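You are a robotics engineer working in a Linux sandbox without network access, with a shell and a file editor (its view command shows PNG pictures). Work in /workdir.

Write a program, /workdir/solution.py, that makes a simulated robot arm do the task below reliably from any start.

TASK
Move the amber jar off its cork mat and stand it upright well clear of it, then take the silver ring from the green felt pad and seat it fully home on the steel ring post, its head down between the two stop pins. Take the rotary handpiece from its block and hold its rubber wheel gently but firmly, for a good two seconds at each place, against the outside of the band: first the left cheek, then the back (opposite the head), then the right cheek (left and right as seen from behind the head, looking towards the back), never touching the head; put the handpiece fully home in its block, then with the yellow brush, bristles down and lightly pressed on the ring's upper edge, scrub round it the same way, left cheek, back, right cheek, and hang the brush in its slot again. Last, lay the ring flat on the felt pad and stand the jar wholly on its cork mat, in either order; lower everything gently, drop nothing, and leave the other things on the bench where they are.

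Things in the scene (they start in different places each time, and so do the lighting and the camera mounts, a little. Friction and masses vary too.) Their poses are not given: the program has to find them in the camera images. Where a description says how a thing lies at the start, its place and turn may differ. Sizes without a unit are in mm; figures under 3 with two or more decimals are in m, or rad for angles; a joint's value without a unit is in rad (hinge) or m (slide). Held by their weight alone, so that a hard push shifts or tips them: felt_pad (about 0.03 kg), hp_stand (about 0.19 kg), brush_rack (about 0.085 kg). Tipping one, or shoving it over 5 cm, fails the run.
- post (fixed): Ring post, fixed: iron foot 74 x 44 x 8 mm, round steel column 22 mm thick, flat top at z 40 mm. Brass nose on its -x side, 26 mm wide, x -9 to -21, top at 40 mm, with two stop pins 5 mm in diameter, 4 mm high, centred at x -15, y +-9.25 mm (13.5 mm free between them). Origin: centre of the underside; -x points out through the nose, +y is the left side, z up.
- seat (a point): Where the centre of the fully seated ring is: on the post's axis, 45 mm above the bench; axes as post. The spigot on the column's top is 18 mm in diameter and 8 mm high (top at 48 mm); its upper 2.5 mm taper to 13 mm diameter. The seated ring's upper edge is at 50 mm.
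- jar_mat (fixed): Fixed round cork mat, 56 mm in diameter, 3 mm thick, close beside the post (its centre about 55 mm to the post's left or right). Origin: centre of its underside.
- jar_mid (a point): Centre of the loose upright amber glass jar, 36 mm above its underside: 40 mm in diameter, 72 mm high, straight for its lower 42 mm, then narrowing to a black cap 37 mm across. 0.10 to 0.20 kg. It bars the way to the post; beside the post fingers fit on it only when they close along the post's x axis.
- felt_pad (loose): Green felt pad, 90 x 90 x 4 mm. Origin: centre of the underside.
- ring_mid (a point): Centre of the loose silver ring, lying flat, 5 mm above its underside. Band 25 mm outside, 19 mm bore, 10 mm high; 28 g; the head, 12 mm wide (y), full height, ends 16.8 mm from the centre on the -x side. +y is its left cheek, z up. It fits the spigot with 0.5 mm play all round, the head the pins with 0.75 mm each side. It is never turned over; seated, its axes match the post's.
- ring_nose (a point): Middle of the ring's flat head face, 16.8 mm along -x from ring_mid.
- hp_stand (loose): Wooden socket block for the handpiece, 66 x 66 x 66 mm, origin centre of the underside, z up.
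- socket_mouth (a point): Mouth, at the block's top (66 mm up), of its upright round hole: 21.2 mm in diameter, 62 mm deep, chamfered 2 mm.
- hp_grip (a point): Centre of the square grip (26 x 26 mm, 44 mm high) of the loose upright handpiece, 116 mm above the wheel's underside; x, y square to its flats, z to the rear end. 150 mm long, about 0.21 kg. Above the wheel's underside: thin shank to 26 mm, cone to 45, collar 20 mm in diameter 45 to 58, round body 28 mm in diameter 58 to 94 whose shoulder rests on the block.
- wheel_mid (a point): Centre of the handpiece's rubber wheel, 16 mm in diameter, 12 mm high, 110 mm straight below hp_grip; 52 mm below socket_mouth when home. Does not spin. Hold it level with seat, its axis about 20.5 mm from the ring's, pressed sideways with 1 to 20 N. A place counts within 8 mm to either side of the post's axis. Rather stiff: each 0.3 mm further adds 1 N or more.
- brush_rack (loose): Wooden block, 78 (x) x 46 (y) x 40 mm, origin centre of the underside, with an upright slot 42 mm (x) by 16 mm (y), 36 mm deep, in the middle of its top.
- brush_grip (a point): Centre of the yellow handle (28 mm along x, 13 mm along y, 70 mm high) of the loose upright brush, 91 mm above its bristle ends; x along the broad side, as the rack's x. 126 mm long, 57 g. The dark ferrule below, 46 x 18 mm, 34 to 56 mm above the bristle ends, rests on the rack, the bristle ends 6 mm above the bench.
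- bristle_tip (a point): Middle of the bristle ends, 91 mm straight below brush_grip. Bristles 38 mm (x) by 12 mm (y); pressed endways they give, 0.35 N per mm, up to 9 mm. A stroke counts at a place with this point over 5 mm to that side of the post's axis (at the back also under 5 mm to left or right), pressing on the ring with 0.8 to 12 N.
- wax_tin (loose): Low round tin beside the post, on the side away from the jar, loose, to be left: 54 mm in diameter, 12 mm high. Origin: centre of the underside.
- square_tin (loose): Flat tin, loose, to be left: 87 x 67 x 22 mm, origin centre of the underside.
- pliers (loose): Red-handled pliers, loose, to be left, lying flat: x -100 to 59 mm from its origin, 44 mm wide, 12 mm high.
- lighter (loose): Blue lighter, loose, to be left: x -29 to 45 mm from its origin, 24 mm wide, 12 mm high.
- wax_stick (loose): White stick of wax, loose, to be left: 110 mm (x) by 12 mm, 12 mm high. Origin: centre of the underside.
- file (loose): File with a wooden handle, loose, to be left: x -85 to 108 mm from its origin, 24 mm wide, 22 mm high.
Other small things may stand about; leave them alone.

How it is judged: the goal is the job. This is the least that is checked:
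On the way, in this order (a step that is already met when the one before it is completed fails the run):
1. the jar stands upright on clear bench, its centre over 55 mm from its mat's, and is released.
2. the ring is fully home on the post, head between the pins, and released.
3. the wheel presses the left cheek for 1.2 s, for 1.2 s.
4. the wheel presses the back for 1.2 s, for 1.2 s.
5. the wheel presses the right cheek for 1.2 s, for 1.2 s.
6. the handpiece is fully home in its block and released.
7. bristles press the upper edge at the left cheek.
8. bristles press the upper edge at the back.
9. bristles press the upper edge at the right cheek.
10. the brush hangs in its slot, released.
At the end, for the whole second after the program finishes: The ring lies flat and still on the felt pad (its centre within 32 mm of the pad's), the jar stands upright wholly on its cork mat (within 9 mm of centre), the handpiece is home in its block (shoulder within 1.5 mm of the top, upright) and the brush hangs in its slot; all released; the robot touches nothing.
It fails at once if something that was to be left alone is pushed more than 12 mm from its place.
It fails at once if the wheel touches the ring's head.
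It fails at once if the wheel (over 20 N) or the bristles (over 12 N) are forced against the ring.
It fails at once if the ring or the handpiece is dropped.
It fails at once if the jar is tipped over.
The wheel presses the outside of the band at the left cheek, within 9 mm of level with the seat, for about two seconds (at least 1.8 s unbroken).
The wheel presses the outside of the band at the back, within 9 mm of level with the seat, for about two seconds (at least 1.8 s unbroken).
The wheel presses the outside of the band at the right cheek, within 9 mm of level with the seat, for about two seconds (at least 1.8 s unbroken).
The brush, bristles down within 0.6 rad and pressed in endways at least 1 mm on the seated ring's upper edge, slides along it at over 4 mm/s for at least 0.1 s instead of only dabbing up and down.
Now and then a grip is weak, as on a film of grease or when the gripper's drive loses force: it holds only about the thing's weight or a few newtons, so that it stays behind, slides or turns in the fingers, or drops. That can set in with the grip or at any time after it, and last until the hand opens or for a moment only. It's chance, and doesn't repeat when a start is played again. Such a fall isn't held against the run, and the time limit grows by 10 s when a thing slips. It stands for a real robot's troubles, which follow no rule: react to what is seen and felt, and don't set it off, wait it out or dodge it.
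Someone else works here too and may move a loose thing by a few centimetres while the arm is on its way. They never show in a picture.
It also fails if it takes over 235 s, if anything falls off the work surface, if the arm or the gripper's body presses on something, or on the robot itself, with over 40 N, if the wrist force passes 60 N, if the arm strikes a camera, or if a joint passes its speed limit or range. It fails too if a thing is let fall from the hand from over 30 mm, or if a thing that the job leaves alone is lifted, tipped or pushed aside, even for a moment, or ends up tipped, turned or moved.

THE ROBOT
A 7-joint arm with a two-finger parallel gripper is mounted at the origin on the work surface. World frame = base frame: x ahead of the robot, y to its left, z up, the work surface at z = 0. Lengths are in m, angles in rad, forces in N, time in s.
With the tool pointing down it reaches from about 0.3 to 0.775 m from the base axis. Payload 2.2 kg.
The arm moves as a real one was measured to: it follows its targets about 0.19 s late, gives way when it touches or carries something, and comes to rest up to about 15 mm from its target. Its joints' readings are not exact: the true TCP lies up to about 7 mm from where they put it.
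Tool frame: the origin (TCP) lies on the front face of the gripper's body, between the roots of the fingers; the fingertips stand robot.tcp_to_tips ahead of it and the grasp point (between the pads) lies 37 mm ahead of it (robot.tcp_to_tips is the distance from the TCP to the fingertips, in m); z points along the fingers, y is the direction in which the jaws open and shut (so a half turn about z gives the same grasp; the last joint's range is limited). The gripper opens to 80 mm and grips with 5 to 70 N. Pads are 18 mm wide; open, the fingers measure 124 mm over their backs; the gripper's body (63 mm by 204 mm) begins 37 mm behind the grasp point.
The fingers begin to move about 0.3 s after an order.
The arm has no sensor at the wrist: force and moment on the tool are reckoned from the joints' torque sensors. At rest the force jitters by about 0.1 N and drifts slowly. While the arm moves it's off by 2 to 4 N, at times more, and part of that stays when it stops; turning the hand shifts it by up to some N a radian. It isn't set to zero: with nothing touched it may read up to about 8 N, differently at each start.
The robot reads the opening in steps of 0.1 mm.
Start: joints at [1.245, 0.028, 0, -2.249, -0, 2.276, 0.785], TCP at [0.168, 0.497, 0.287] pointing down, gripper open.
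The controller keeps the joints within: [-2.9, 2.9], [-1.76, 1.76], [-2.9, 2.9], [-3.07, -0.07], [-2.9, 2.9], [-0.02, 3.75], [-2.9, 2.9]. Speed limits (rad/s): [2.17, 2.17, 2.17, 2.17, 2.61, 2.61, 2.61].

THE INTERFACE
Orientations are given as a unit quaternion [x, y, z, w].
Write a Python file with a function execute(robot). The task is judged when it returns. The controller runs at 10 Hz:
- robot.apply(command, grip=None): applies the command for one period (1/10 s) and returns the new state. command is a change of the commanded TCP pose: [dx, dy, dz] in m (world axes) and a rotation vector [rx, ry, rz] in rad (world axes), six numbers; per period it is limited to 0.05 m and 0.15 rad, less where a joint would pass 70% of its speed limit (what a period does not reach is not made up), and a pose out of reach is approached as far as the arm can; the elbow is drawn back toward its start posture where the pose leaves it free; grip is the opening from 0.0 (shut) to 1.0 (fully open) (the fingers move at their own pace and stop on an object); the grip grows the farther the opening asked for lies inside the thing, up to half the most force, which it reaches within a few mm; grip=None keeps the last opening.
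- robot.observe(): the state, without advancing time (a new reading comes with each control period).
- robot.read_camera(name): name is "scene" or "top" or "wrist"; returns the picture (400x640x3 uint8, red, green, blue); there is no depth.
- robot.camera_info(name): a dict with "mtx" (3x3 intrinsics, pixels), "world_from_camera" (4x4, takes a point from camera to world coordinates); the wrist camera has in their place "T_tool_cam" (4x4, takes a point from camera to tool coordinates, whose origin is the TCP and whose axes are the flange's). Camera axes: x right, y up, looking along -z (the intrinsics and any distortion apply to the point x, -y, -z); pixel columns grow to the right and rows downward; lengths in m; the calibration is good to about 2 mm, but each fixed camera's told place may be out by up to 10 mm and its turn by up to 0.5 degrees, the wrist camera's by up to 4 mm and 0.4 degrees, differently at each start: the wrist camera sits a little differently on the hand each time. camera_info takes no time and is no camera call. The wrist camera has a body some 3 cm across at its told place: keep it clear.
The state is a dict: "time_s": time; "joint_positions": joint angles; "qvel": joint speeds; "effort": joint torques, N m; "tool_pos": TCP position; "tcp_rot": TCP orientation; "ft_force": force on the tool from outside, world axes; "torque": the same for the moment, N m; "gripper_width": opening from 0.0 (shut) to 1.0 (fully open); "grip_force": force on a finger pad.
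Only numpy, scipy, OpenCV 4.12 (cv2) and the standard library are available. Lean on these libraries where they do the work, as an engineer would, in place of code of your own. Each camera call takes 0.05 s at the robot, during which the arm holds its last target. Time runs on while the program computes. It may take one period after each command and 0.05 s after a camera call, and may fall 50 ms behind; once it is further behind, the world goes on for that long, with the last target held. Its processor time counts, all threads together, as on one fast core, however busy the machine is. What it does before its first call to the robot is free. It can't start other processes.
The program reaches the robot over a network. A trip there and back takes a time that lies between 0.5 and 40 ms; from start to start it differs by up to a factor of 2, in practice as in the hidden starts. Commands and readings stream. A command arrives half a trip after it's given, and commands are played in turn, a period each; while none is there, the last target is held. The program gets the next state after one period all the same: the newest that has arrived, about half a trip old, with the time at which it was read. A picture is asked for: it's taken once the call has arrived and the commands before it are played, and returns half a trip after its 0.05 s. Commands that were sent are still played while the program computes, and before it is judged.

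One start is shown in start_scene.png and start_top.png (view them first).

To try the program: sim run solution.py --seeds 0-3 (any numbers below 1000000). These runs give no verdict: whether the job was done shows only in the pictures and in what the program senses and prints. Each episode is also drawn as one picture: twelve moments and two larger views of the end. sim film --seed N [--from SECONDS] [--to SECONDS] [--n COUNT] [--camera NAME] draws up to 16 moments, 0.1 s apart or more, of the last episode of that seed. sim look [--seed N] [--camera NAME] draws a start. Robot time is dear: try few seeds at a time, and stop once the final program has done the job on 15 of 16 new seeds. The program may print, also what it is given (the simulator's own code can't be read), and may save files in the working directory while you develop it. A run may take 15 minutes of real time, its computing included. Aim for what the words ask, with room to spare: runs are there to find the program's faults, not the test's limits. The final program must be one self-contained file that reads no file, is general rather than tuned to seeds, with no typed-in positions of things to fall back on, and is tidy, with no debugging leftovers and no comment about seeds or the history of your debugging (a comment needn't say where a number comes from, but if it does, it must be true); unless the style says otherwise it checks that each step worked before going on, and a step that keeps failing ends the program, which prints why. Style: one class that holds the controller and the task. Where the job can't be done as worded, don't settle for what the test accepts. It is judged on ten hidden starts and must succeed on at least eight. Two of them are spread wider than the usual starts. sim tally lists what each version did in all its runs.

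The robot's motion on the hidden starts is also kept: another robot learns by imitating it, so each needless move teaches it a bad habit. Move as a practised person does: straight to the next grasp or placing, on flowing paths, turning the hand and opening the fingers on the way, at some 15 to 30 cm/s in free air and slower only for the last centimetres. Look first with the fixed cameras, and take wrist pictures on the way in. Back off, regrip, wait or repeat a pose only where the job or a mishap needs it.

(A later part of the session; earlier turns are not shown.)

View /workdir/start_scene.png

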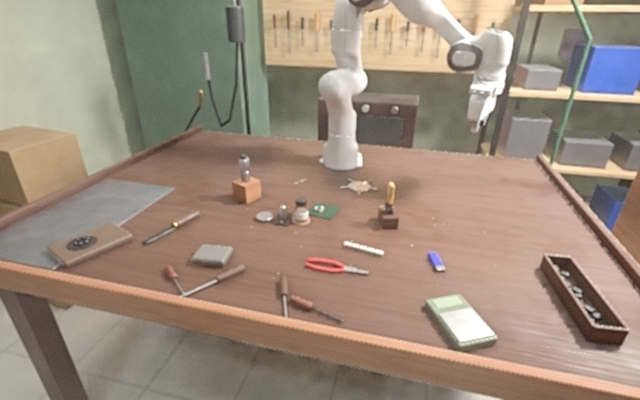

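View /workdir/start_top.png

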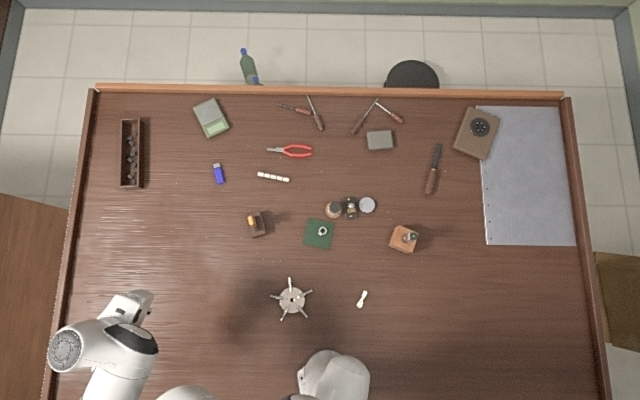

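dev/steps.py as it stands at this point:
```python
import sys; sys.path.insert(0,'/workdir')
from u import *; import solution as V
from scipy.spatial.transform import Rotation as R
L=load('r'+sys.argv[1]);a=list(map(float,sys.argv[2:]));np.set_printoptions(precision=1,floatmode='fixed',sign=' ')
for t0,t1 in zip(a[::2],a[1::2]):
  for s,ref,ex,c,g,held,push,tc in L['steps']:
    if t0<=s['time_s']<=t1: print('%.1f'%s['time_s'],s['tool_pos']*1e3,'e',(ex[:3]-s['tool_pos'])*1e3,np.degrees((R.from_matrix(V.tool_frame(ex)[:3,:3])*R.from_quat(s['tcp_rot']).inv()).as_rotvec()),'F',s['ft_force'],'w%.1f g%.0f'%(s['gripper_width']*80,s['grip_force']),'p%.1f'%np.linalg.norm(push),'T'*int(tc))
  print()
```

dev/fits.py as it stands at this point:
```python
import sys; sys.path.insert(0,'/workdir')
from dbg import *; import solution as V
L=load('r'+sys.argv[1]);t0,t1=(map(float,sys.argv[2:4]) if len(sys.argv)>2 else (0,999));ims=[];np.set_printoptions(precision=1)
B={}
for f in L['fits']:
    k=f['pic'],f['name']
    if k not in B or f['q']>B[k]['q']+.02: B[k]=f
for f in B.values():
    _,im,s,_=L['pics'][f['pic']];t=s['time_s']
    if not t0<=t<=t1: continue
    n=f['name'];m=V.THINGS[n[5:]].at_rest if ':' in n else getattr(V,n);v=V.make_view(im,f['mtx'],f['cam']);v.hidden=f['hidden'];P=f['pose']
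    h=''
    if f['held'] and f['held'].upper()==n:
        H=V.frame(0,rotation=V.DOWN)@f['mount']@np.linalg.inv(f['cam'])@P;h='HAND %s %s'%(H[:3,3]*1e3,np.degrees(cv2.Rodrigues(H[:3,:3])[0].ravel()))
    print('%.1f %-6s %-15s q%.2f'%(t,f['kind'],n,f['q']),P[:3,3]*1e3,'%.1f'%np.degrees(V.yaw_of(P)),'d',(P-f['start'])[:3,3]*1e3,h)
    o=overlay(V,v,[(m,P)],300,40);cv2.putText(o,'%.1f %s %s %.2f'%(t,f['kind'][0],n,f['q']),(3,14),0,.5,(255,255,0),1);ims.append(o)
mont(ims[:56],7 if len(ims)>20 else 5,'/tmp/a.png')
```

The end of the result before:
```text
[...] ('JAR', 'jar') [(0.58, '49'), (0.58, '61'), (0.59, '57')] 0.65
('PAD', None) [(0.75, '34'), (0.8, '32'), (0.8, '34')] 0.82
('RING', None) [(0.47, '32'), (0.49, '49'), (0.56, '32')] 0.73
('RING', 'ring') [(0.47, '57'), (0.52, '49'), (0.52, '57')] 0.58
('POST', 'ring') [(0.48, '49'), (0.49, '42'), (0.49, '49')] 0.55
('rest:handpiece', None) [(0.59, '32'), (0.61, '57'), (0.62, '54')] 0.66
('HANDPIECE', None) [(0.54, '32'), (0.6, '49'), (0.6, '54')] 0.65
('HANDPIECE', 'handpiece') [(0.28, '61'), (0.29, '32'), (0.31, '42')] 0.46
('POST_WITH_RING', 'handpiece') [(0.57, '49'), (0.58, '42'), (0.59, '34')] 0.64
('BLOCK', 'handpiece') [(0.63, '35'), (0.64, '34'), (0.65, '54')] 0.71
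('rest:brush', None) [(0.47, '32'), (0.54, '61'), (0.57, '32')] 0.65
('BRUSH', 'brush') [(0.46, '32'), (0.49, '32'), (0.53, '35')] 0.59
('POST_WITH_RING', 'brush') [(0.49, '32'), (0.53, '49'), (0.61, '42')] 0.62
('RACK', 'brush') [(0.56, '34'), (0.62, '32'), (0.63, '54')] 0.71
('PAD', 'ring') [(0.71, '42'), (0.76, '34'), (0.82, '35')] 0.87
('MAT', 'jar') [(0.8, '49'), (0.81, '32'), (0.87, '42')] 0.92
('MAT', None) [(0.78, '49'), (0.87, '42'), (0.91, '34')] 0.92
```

```bash
cd /workdir/dev; python3 steps.py 42 80 84.3; python3 steps.py 57 63.3 66; python3 steps.py 34 54.3 59;python3 fits.py 42 80 84; cd ..; sim film --seed 57 --from 64.5 --to 67 --n 6 --camera wrist
```

```text
80.1 [ 485.7 -134.2   79.8] e [-0.3 -0.1  1.2] [-0.0 -0.1 -0.0] F [-2.6 -2.0  1.3] w39.1 g18 p0.0 T
80.2 [ 485.7 -134.2   79.8] e [-0.3 -0.1  1.2] [-0.0 -0.1 -0.0] F [-3.3 -1.8  0.4] w38.7 g35 p0.0 T
80.3 [ 485.8 -134.2   79.8] e [-0.0 -0.0 -0.1] [-0.0 -0.1 -0.0] F [-3.4 -1.8  1.2] w39.5 g4 p0.0 
80.5 [ 486.3 -134.3   81.1] e [-0.6  0.1  0.2] [ 0.0  0.0 -0.0] F [-2.9 -1.6 -0.1] w39.2 g4 p0.0 
80.5 [ 487.0 -134.4   85.5] e [-1.3  0.2  0.3] [-0.0  0.0 -0.0] F [-3.7 -1.9 -0.5] w39.1 g4 p0.0 
80.7 [ 488.2 -134.6   93.3] e [-2.5  0.4 -0.6] [-0.1  0.0 -0.0] F [-2.9 -1.4 -0.6] w36.2 g4 p0.0 
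80.8 [ 489.0 -134.7  101.7] e [-3.3  0.5 -1.6] [-0.1  0.1 -0.0] F [-1.9 -0.5 -0.2] w36.4 g4 p0.0 
80.9 [ 487.6 -134.2  109.5] e [-1.9  0.0 -1.3] [-0.1  0.3 -0.0] F [-1.9 -0.9  0.3] w36.4 g4 p0.0 
81.0 [ 486.7 -133.9  109.0] e [-1.0 -0.2 -0.3] [-0.1  0.2 -0.0] F [-1.8 -1.2  1.2] w36.4 g4 p0.0 
81.1 [ 486.4 -133.9  107.4] e [-0.7 -0.3  0.4] [-0.1  0.2 -0.0] F [-2.5 -1.0  1.1] w36.4 g4 p0.0 
81.2 [ 486.2 -133.8  106.9] e [-0.6 -0.4 -0.7] [-0.1  0.1 -0.0] F [-2.7 -1.0  1.1] w36.4 g4 p0.0 
81.3 [ 486.2 -133.8  106.7] e [-0.6 -0.4 -2.3] [-0.1  0.1 -0.0] F [-3.2 -1.2  1.3] w36.4 g4 p0.0 
81.4 [ 486.2 -133.9  105.7] e [-0.6 -0.4 -3.2] [-0.1  0.2 -0.0] F [-2.9 -1.2  1.7] w36.4 g4 p0.0 
81.5 [ 486.1 -133.8  103.7] e [-0.4 -0.4 -3.2] [-0.0  0.2 -0.0] F [-2.8 -0.1  2.1] w36.4 g4 p0.0 
81.6 [ 485.6 -133.8  100.8] e [ 0.0 -0.5 -2.3] [-0.0  0.2 -0.0] F [-2.9 -0.6  1.6] w36.4 g4 p0.0 T
81.7 [ 485.2 -133.7   98.0] e [ 0.4 -0.5 -1.5] [-0.0  0.1 -0.0] F [-3.4 -1.0  2.0] w36.4 g4 p0.0 
81.8 [ 485.3 -133.7   95.7] e [ 0.3 -0.5 -1.1] [-0.0  0.0 -0.0] F [-3.6 -0.8  1.9] w36.4 g4 p0.0 T
81.9 [ 485.4 -133.8   93.7] e [ 0.2 -0.4 -1.2] [-0.0 -0.0 -0.0] F [-3.4 -1.5  1.8] w36.4 g4 p0.0 T
82.0 [ 485.6 -133.9   92.1] e [ 0.0 -0.3 -1.6] [ 0.0  0.0 -0.0] F [-3.5 -1.5  3.0] w36.4 g4 p0.0 
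82.1 [ 486.2 -134.0   91.5] e [-0.5 -0.2 -2.9] [ 0.0  0.1 -0.0] F [-4.2 -1.8  5.0] w36.5 g4 p0.0 T
82.2 [ 486.4 -134.1   91.3] e [-0.8 -0.1 -4.7] [ 0.1  0.2 -0.0] F [-4.6 -1.8  5.1] w36.6 g4 p0.0 T
82.3 [ 486.4 -134.1   90.5] e [-0.8 -0.1 -5.9] [ 0.1  0.2 -0.0] F [-4.4 -1.9  5.8] w37.4 g4 p0.0 T
82.4 [ 486.4 -134.2   88.2] e [-0.7 -0.1 -5.7] [ 0.1  0.2 -0.0] F [-3.2 -2.1  4.3] w38.5 g4 p0.0 T
82.5 [ 486.3 -134.2   84.2] e [-0.6 -0.0 -3.7] [ 0.1  0.2 -0.0] F [-2.8 -2.0  2.4] w39.1 g4 p0.0 T
82.6 [ 486.2 -134.2   79.9] e [-0.5 -0.0 -1.3] [ 0.1  0.1 -0.0] F [-2.3 -2.0  2.9] w39.2 g4 p0.0 T
82.7 [ 486.3 -134.3   76.6] e [-0.6  0.1 -0.1] [ 0.1  0.0 -0.0] F [-2.7 -2.5  2.8] w39.2 g4 p0.0 T
82.8 [ 486.4 -134.3   74.9] e [-0.8  0.1 -0.3] [ 0.1  0.0 -0.0] F [-2.9 -2.7  2.9] w39.2 g4 p0.0 
82.9 [ 486.6 -134.2   75.0] e [-0.9 -0.0 -0.4] [ 0.1  0.0 -0.1] F [-3.1 -2.7  1.5] w39.2 g4 p0.0 
83.0 [ 486.9 -134.1   78.6] e [-1.2 -0.1  0.4] [-0.0 -0.1 -0.1] F [-3.2 -2.4 -0.1] w39.2 g4 p0.0 
83.1 [ 487.8 -134.4   86.6] e [-2.1  0.1  0.7] [-0.1 -0.2 -0.0] F [-3.6 -1.8  0.2] w38.9 g4 p0.0 
83.2 [ 488.9 -134.7   97.7] e [-3.2  0.5  0.7] [-0.1 -0.1 -0.0] F [-2.0 -0.9 -0.4] w36.4 g4 p0.0 
83.3 [ 489.2 -134.6  109.5] e [-3.6  0.4  0.7] [-0.1  0.0 -0.0] F [-2.3 -1.3  1.1] w36.4 g4 p0.0 
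83.4 [ 488.6 -134.3  120.1] e [-3.0  0.1  0.6] [-0.1  0.1 -0.0] F [-3.1 -1.8 -0.2] w35.7 g4 p0.0 
83.6 [ 486.9 -133.7  131.6] e [-1.2 -0.5 -0.8] [-0.1  0.2 -0.1] F [-2.8 -2.0  0.4] w3.4 g0 p0.0 
83.7 [ 486.0 -133.4  132.0] e [-0.4 -0.7 -0.2] [-0.1  0.2 -0.1] F [-2.5 -2.2  0.1] w0.4 g0 p0.0 
83.8 [ 485.0 -133.2  130.7] e [ 0.5 -0.8  0.8] [-0.0  0.0 -0.1] F [-2.3 -1.7  0.3] w0.4 g0 p0.0 
83.9 [ 484.9 -133.1  130.4] e [ 0.7 -0.7  0.8] [-0.0 -0.0 -0.0] F [-2.5 -1.8  0.6] w0.4 g0 p0.0 
84.0 [ 484.9 -133.1  130.4] e [ 0.7 -0.7  0.7] [-0.0 -0.0 -0.0] F [-2.4 -2.0  0.7] w4.5 g0 p0.0 
84.1 [ 484.9 -133.1  130.4] e [ 0.7 -0.7  0.6] [-0.0 -0.0 -0.0] F [-2.5 -2.2  0.7] w13.6 g0 p0.0 
84.2 [ 484.9 -133.1  130.4] e [ 0.7 -0.7  0.6] [-0.0 -0.0 -0.0] F [-2.4 -2.1  1.0] w23.4 g0 p0.0 

63.3 [ 524.4 -228.0  171.5] e [ 0.7 -0.5 -1.5] [ 0.0 -0.0 -0.1] F [-1.3 -3.7  0.3] w12.8 g35 p0.0 
63.4 [ 524.4 -227.9  168.8] e [ 0.7 -0.6 -0.8] [ 0.0 -0.0 -0.1] F [-1.5 -3.5  1.1] w12.8 g35 p0.0 
63.5 [ 524.5 -227.7  165.8] e [ 0.6 -0.8  0.2] [ 0.0 -0.1 -0.1] F [-0.7 -3.3  1.3] w12.8 g35 p0.0 
63.6 [ 524.4 -227.6  163.2] e [ 0.7 -0.9  0.9] [ 0.0 -0.1 -0.1] F [-1.7 -3.2  1.6] w12.8 g35 p0.0 
63.7 [ 524.4 -227.7  161.2] e [ 0.7 -0.8  0.8] [ 0.0 -0.1 -0.1] F [-1.7 -3.0  1.7] w12.8 g35 p0.0 
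63.8 [ 524.4 -227.9  159.7] e [ 0.7 -0.6  0.3] [ 0.0 -0.1 -0.1] F [-1.8 -3.0  1.6] w12.8 g35 p0.0 
63.9 [ 524.4 -228.2  157.9] e [ 0.7 -0.3 -0.8] [ 0.0 -0.0 -0.0] F [-1.2 -2.8  1.6] w12.8 g35 p0.0 
64.0 [ 524.5 -228.4  154.1] e [ 0.6 -0.1 -1.4] [ 0.0  0.0 -0.0] F [-0.8 -2.9  0.6] w12.8 g35 p0.0 
64.1 [ 524.3 -228.4  148.2] e [ 0.8 -0.1 -1.3] [ 0.0  0.0 -0.0] F [ 0.2 -2.6 -0.3] w12.8 g35 p0.0 
64.2 [ 524.0 -228.3  142.3] e [ 1.2 -0.2  0.5] [-0.0 -0.1 -0.0] F [-0.4 -3.2 -0.3] w12.8 g35 p0.0 
64.3 [ 524.2 -228.4  139.9] e [ 0.9 -0.1 -0.0] [-0.0 -0.1 -0.0] F [-2.2 -2.2  6.5] w12.8 g35 p0.0 
64.4 [ 525.0 -228.8  139.9] e [ 0.1  0.3 -2.5] [ 0.0  0.1 -0.0] F [-1.0 -2.7  1.8] w12.8 g35 p0.0 
64.5 [ 525.2 -228.8  139.9] e [-0.1  0.3 -4.7] [ 0.0  0.1 -0.0] F [-2.3 -2.2  4.3] w12.8 g35 p0.0 
64.6 [ 525.3 -228.9  139.8] e [-0.2  0.4 -6.7] [ 0.0  0.2 -0.0] F [-3.1 -2.0  6.4] w12.8 g35 p0.0 T
64.7 [ 525.3 -228.9  139.8] e [-0.1  0.1  0.0] [ 0.0  0.2  0.0] F [-3.5 -1.7  7.9] w12.8 g35 p0.0 T
64.8 [ 525.5 -229.0  139.9] e [-0.2  0.2 -0.1] [ 0.0  0.2  0.0] F [-1.6 -2.2  2.0] w12.8 g35 p0.0 T
64.9 [ 525.5 -229.0  139.9] e [-0.3  0.2 -0.1] [ 0.0  0.2  0.0] F [-1.7 -2.4  1.9] w12.8 g35 p0.0 T
65.0 [ 525.5 -229.0  139.8] e [-0.2  0.2 -0.0] [ 0.0  0.2  0.0] F [-1.0 -2.9  0.6] w16.1 g0 p0.0 T
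65.1 [ 525.4 -229.0  139.4] e [-0.1  0.1  0.4] [ 0.0  0.2  0.0] F [-0.6 -3.0  0.8] w25.1 g0 p0.0 T
65.2 [ 525.2 -228.9  139.0] e [ 0.1  0.0  0.8] [-0.0  0.1  0.0] F [-0.7 -2.7  0.6] w35.0 g0 p0.0 
65.3 [ 525.3 -228.9  139.4] e [-0.0  0.0  2.0] [-0.0  0.0  0.0] F [-0.6 -2.7  0.2] w39.3 g0 p0.0 
65.4 [ 525.8 -229.0  143.5] e [-0.5  0.2  3.1] [-0.1 -0.1  0.0] F [-1.1 -2.2 -1.5] w39.9 g0 p0.0 
65.5 [ 526.3 -229.1  152.5] e [-1.0  0.2  2.8] [-0.2 -0.1  0.0] F [-0.2 -2.6 -1.1] w40.0 g0 p0.0 
65.6 [ 526.6 -229.1  164.7] e [-1.3  0.2  1.8] [-0.2 -0.0  0.0] F [-1.7 -2.9 -0.4] w40.0 g0 p0.0 
65.7 [ 526.7 -229.0  177.6] e [-1.4  0.1  0.8] [-0.2  0.1  0.1] F [-1.8 -3.5 -1.1] w40.0 g0 p0.0 
65.8 [ 526.7 -228.2  188.9] e [-1.1  0.9  0.0] [-0.2  0.2  0.0] F [-2.3 -2.3 -0.5] w40.0 g0 p0.0 
65.9 [ 527.4 -223.6  196.5] e [-0.7  1.8 -0.4] [-0.2  0.2 -0.1] F [-0.3 -3.1 -0.2] w40.0 g0 p0.0 
66.0 [ 529.4 -213.2  199.3] e [-0.8  1.6  0.3] [-0.2  0.3 -0.3] F [ 0.6 -3.3  0.4] w42.6 g0 p0.0 

54.4 [ 552.7   50.7  217.5] e [ 2.0  0.3 -0.5] [-0.3  0.0 -0.2] F [-5.4  2.8  3.4] w12.7 g35 p0.0 
54.6 [ 558.8   75.6  215.2] e [ 1.2 -1.0  1.9] [-0.2 -0.0 -0.2] F [-5.9  2.7  3.7] w12.7 g35 p0.0 
54.7 [ 559.4   76.3  214.7] e [ 1.6  2.1  1.1] [-0.1 -0.0 -0.1] F [-5.9  1.9  5.0] w12.7 g35 p0.0 
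54.8 [ 559.5   76.2  212.6] e [ 1.9  4.3 -0.4] [-0.1 -0.1 -0.0] F [-5.6  1.8  5.0] w12.7 g35 p0.0 
54.9 [ 560.3   77.9  208.0] e [ 1.4  3.8 -1.4] [-0.1  0.1  0.0] F [-5.3  0.3  5.3] w12.7 g35 p0.0 
55.0 [ 560.8   81.8  201.9] e [ 1.1  0.6 -1.3] [-0.2  0.0  0.0] F [-5.4  1.2  5.3] w12.7 g35 p0.0 
55.2 [ 561.3   85.9  194.1] e [ 0.7 -2.9  0.2] [-0.2 -0.2 -0.1] F [-4.8  2.0  4.5] w12.7 g35 p0.0 
55.3 [ 561.8   85.1  193.1] e [ 0.3 -2.1 -0.3] [-0.1 -0.1 -0.0] F [-5.0  2.4  5.2] w12.7 g35 p0.0 
55.4 [ 562.6   82.9  192.8] e [-0.5  0.2 -1.2] [-0.1 -0.0  0.2] F [-4.4  2.1  4.6] w12.7 g35 p0.0 
55.5 [ 563.2   81.6  191.3] e [-1.1  1.6 -1.1] [-0.1  0.1  0.3] F [-4.6  1.7  4.8] w12.7 g35 p0.0 
55.6 [ 563.2   81.9  188.9] e [-1.2  1.3 -0.4] [-0.0  0.1  0.3] F [-5.2  1.4  4.9] w12.7 g35 p0.0 
55.7 [ 563.0   83.1  186.7] e [-1.1  0.1 -0.0] [-0.0  0.0  0.1] F [-5.4  2.6  6.0] w12.7 g35 p0.0 
55.8 [ 563.1   84.0  185.6] e [-1.2 -0.8 -0.6] [ 0.0  0.1  0.1] F [-5.7  1.8  6.0] w12.7 g35 p1.9 
55.9 [ 562.8   84.1  184.7] e [-1.0 -0.8 -1.3] [ 0.1  0.1  0.0] F [-5.2  2.1  6.9] w12.7 g35 p1.9 
56.0 [ 562.5   83.8  183.4] e [-0.7 -0.5 -0.9] [ 0.1  0.1  0.1] F [-5.0  2.3  6.8] w12.7 g35 p1.9 
56.1 [ 562.5   83.6  182.4] e [-0.6 -0.2 -0.4] [ 0.1  0.1  0.0] F [-4.9  2.5  7.5] w12.7 g35 p1.9 
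56.2 [ 562.5   83.6  181.9] e [-0.4 -0.1 -0.2] [ 0.1  0.1 -0.0] F [-5.1  2.5  7.7] w12.7 g35 p1.9 
56.3 [ 562.4   83.7  181.9] e [ 0.1 -0.1 -0.2] [ 0.1  0.1 -0.1] F [-5.1  2.7  7.7] w12.7 g35 p1.9 
56.4 [ 562.4   83.8  181.8] e [ 0.7  0.0 -0.2] [ 0.2  0.1 -0.1] F [-5.1  2.5  7.8] w12.7 g35 p1.9 
56.5 [ 562.8   83.8  182.0] e [ 1.1  0.2 -0.4] [ 0.1  0.1 -0.0] F [-5.2  2.4  7.3] w12.7 g35 p1.9 
56.6 [ 563.7   83.8  182.1] e [ 1.3  0.4 -0.5] [ 0.1  0.2 -0.0] F [-5.9  2.5  7.4] w12.7 g35 p1.9 
56.7 [ 564.9   83.8  182.1] e [ 1.3  0.4 -0.5] [ 0.1  0.1 -0.0] F [-6.2  2.4  7.4] w12.7 g35 p1.9 
56.8 [ 566.3   83.8  182.0] e [ 1.3  0.4 -0.4] [ 0.1  0.0 -0.0] F [-6.0  2.5  6.8] w12.7 g35 p1.9 
56.9 [ 567.9   83.6  182.0] e [ 1.2  0.2 -0.4] [ 0.1 -0.0 -0.0] F [-6.4  2.9  6.6] w12.7 g35 p1.9 
57.0 [ 569.6   83.2  182.0] e [ 1.1  0.1 -0.4] [ 0.1 -0.0 -0.0] F [-6.4  3.6  6.9] w12.7 g35 p1.9 
57.1 [ 571.2   82.5  182.0] e [ 1.0 -0.0 -0.3] [ 0.1  0.0 -0.0] F [-6.2  3.5  6.9] w12.7 g35 p1.9 
57.2 [ 572.8   81.4  181.9] e [ 0.9 -0.1 -0.3] [ 0.0  0.0 -0.0] F [-6.3  3.4  6.7] w12.7 g35 p1.9 
57.3 [ 574.2   80.0  181.9] e [ 0.8 -0.1 -0.2] [ 0.0  0.0 -0.0] F [-5.9  3.9  6.6] w12.7 g35 p1.9 
57.4 [ 575.4   78.3  181.8] e [ 0.6 -0.1 -0.2] [ 0.0  0.0 -0.0] F [-6.2  4.2  7.4] w12.7 g35 p1.9 
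57.5 [ 576.4   76.5  181.8] e [ 0.3 -0.1 -0.2] [ 0.0  0.0  0.0] F [-6.2  4.2  6.9] w12.7 g35 p1.9 
57.6 [ 577.0   74.5  181.8] e [ 0.0 -0.1 -0.1] [-0.0  0.0  0.0] F [-6.5  4.1  6.1] w12.7 g35 p1.9 
57.7 [ 577.3   72.6  181.7] e [-0.2 -0.2 -0.1] [-0.0  0.0  0.0] F [-6.0  3.5  6.1] w12.7 g35 p1.9 
57.8 [ 577.5   70.8  181.7] e [-0.8 -0.4 -0.1] [ 0.0  0.0 -0.0] F [-5.2  3.6  6.8] w12.7 g35 p1.9 
57.9 [ 577.5   69.3  181.6] e [-1.5 -0.7  0.1] [ 0.0  0.0 -0.0] F [-4.3  4.0  7.0] w12.7 g35 p1.9 
58.0 [ 577.0   67.8  181.4] e [-1.9 -0.9  0.2] [ 0.0 -0.0 -0.0] F [-3.5  3.5  7.0] w12.7 g35 p1.9 
58.1 [ 575.8   66.3  181.8] e [-2.0 -0.7 -0.1] [ 0.0 -0.1 -0.0] F [-3.0  3.1  6.2] w12.7 g35 p1.9 
58.2 [ 574.3   65.0  182.2] e [-1.8 -0.5 -0.6] [ 0.0  0.0 -0.0] F [-3.1  2.7  6.2] w12.7 g35 p1.9 
58.3 [ 572.7   64.0  182.4] e [-1.6 -0.4 -0.7] [ 0.0  0.1 -0.0] F [-3.5  3.3  6.0] w12.7 g35 p1.9 
58.4 [ 571.0   63.3  182.2] e [-1.4 -0.2 -0.6] [ 0.0  0.1 -0.0] F [-3.6  3.0  6.0] w12.7 g35 p1.9 
58.5 [ 569.6   62.8  182.0] e [-1.2 -0.1 -0.4] [ 0.0  0.1 -0.0] F [-3.5  2.6  5.9] w12.7 g35 p1.9 
58.6 [ 568.4   62.6  182.0] e [-1.2 -0.1 -0.4] [ 0.0  0.1 -0.0] F [-3.0  2.9  6.6] w12.7 g35 p1.9 
58.7 [ 567.4   62.4  182.1] e [-1.2  0.1 -0.5] [ 0.0  0.1 -0.0] F [-2.8  3.1  6.2] w12.7 g35 p1.9 
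58.8 [ 566.4   62.3  182.2] e [-1.1  0.3 -0.6] [ 0.0  0.1 -0.0] F [-2.7  2.9  5.9] w12.7 g35 p1.9 
58.9 [ 565.6   62.2  182.2] e [-0.9  0.4 -0.6] [ 0.0  0.1  0.0] F [-2.2  2.9  5.9] w12.7 g35 p1.9 

80.2 fit    JAR             q0.66 [ 485.4 -132.1    3.1] 99.4 d [-0.2  2.1  1.1] HAND [  2.   -0.2 -76.7] [-0.1  0.   0. ]
80.8 fit    JAR             q0.71 [ 489.1 -132.4    4.4] 99.4 d [ 0.3 -0.9 -2.3] HAND [   2.1   -0.1 -100. ] [0.  0.5 0. ]
83.5 fit    JAR             q0.72 [ 488.6 -132.9    4. ] 99.4 d [0.  0.9 1.8] HAND [   1.    -0.2 -119.2] [-0.   0.5 -0. ]
picture: /workdir/pics/part_2_57.png
```

View /workdir/pics/part_2_57.png

```bash
cd /workdir/dev; python3 fits.py 57 50 66
```

View /tmp/a.png

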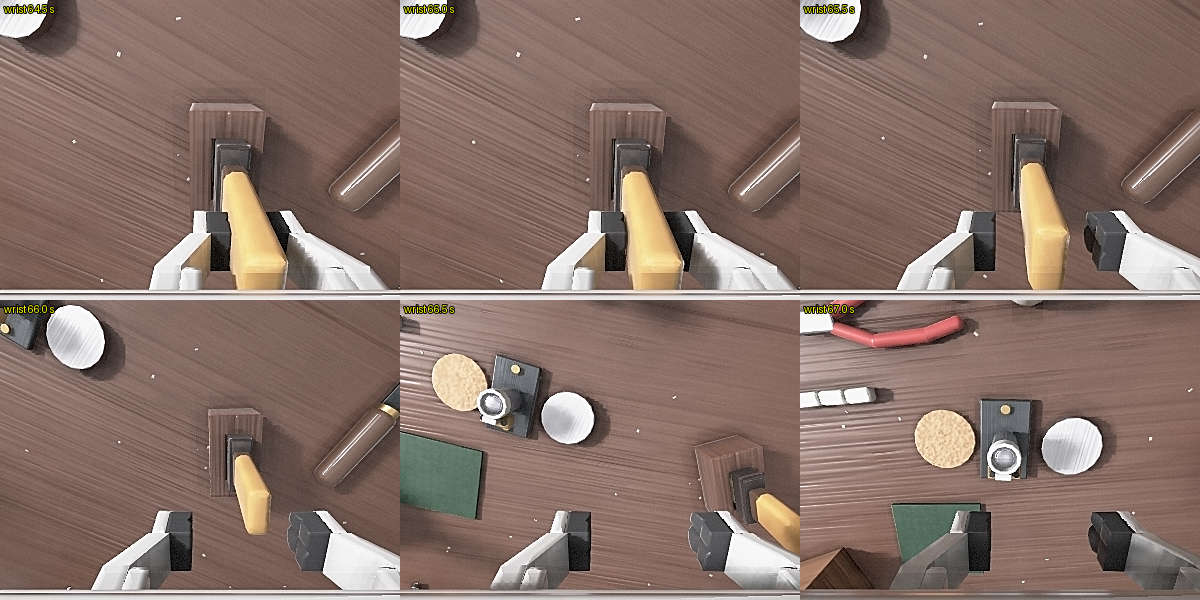

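```text
50.4 search rest:brush      q0.74 [ 528.6 -228.2    8.9] 29.4 d [ 7.7 -7.7 -1.8] 
51.3 fit    rest:brush      q0.59 [ 526.3 -228.7    5.5] 31.0 d [-1.3 -1.3 -3.4] 
53.3 fit    BRUSH           q0.57 [ 527.6 -225.6    6.6] 31.1 d [3.8 1.5 1.1] HAND [   3.6   -0.7 -133.4] [-0.1 -1.4 -0. ]
53.9 fit    BRUSH           q0.55 [ 525.3 -226.5   35.6] 31.1 d [-2.7 -2.2  0.8] HAND [   0.1   -0.6 -132.5] [-0.1  1.6 -0.1]
55.3 fit    BRUSH           q0.55 [562.5  -8.8  87.7] -1.4 d [ 2.  -0.5  1.5] HAND [   3.1   -0.4 -129.6] [-0.1  0.3 -0.1]
55.3 fit    POST_WITH_RING  q0.71 [570.7   5.7   2.8] -5.4 d [ 1.2 -1.2  0. ] 
56.0 fit    BRUSH           q0.62 [569.   15.7  65.4] -5.5 d [ 0.3 -0.6 -0. ] HAND [   3.5   -0.6 -129.6] [-0.2  0.1 -0.1]
59.8 fit    BRUSH           q0.57 [567.4  -5.3  47.9] -5.4 d [ 0.1 -0.6  0.1] HAND [   3.7   -0.6 -129.5] [-0.2  0.  -0.1]
61.9 fit    BRUSH           q0.56 [ 527.6 -227.1   55. ] 31.0 d [-1.1 -0.7 -0.2] HAND [   2.4   -0.  -129.8] [0.1 0.6 0. ]
61.9 fit    RACK            q0.73 [ 527.1 -227.5    0.4] 29.3 d [-0.5 -1.9 -0.1]
```

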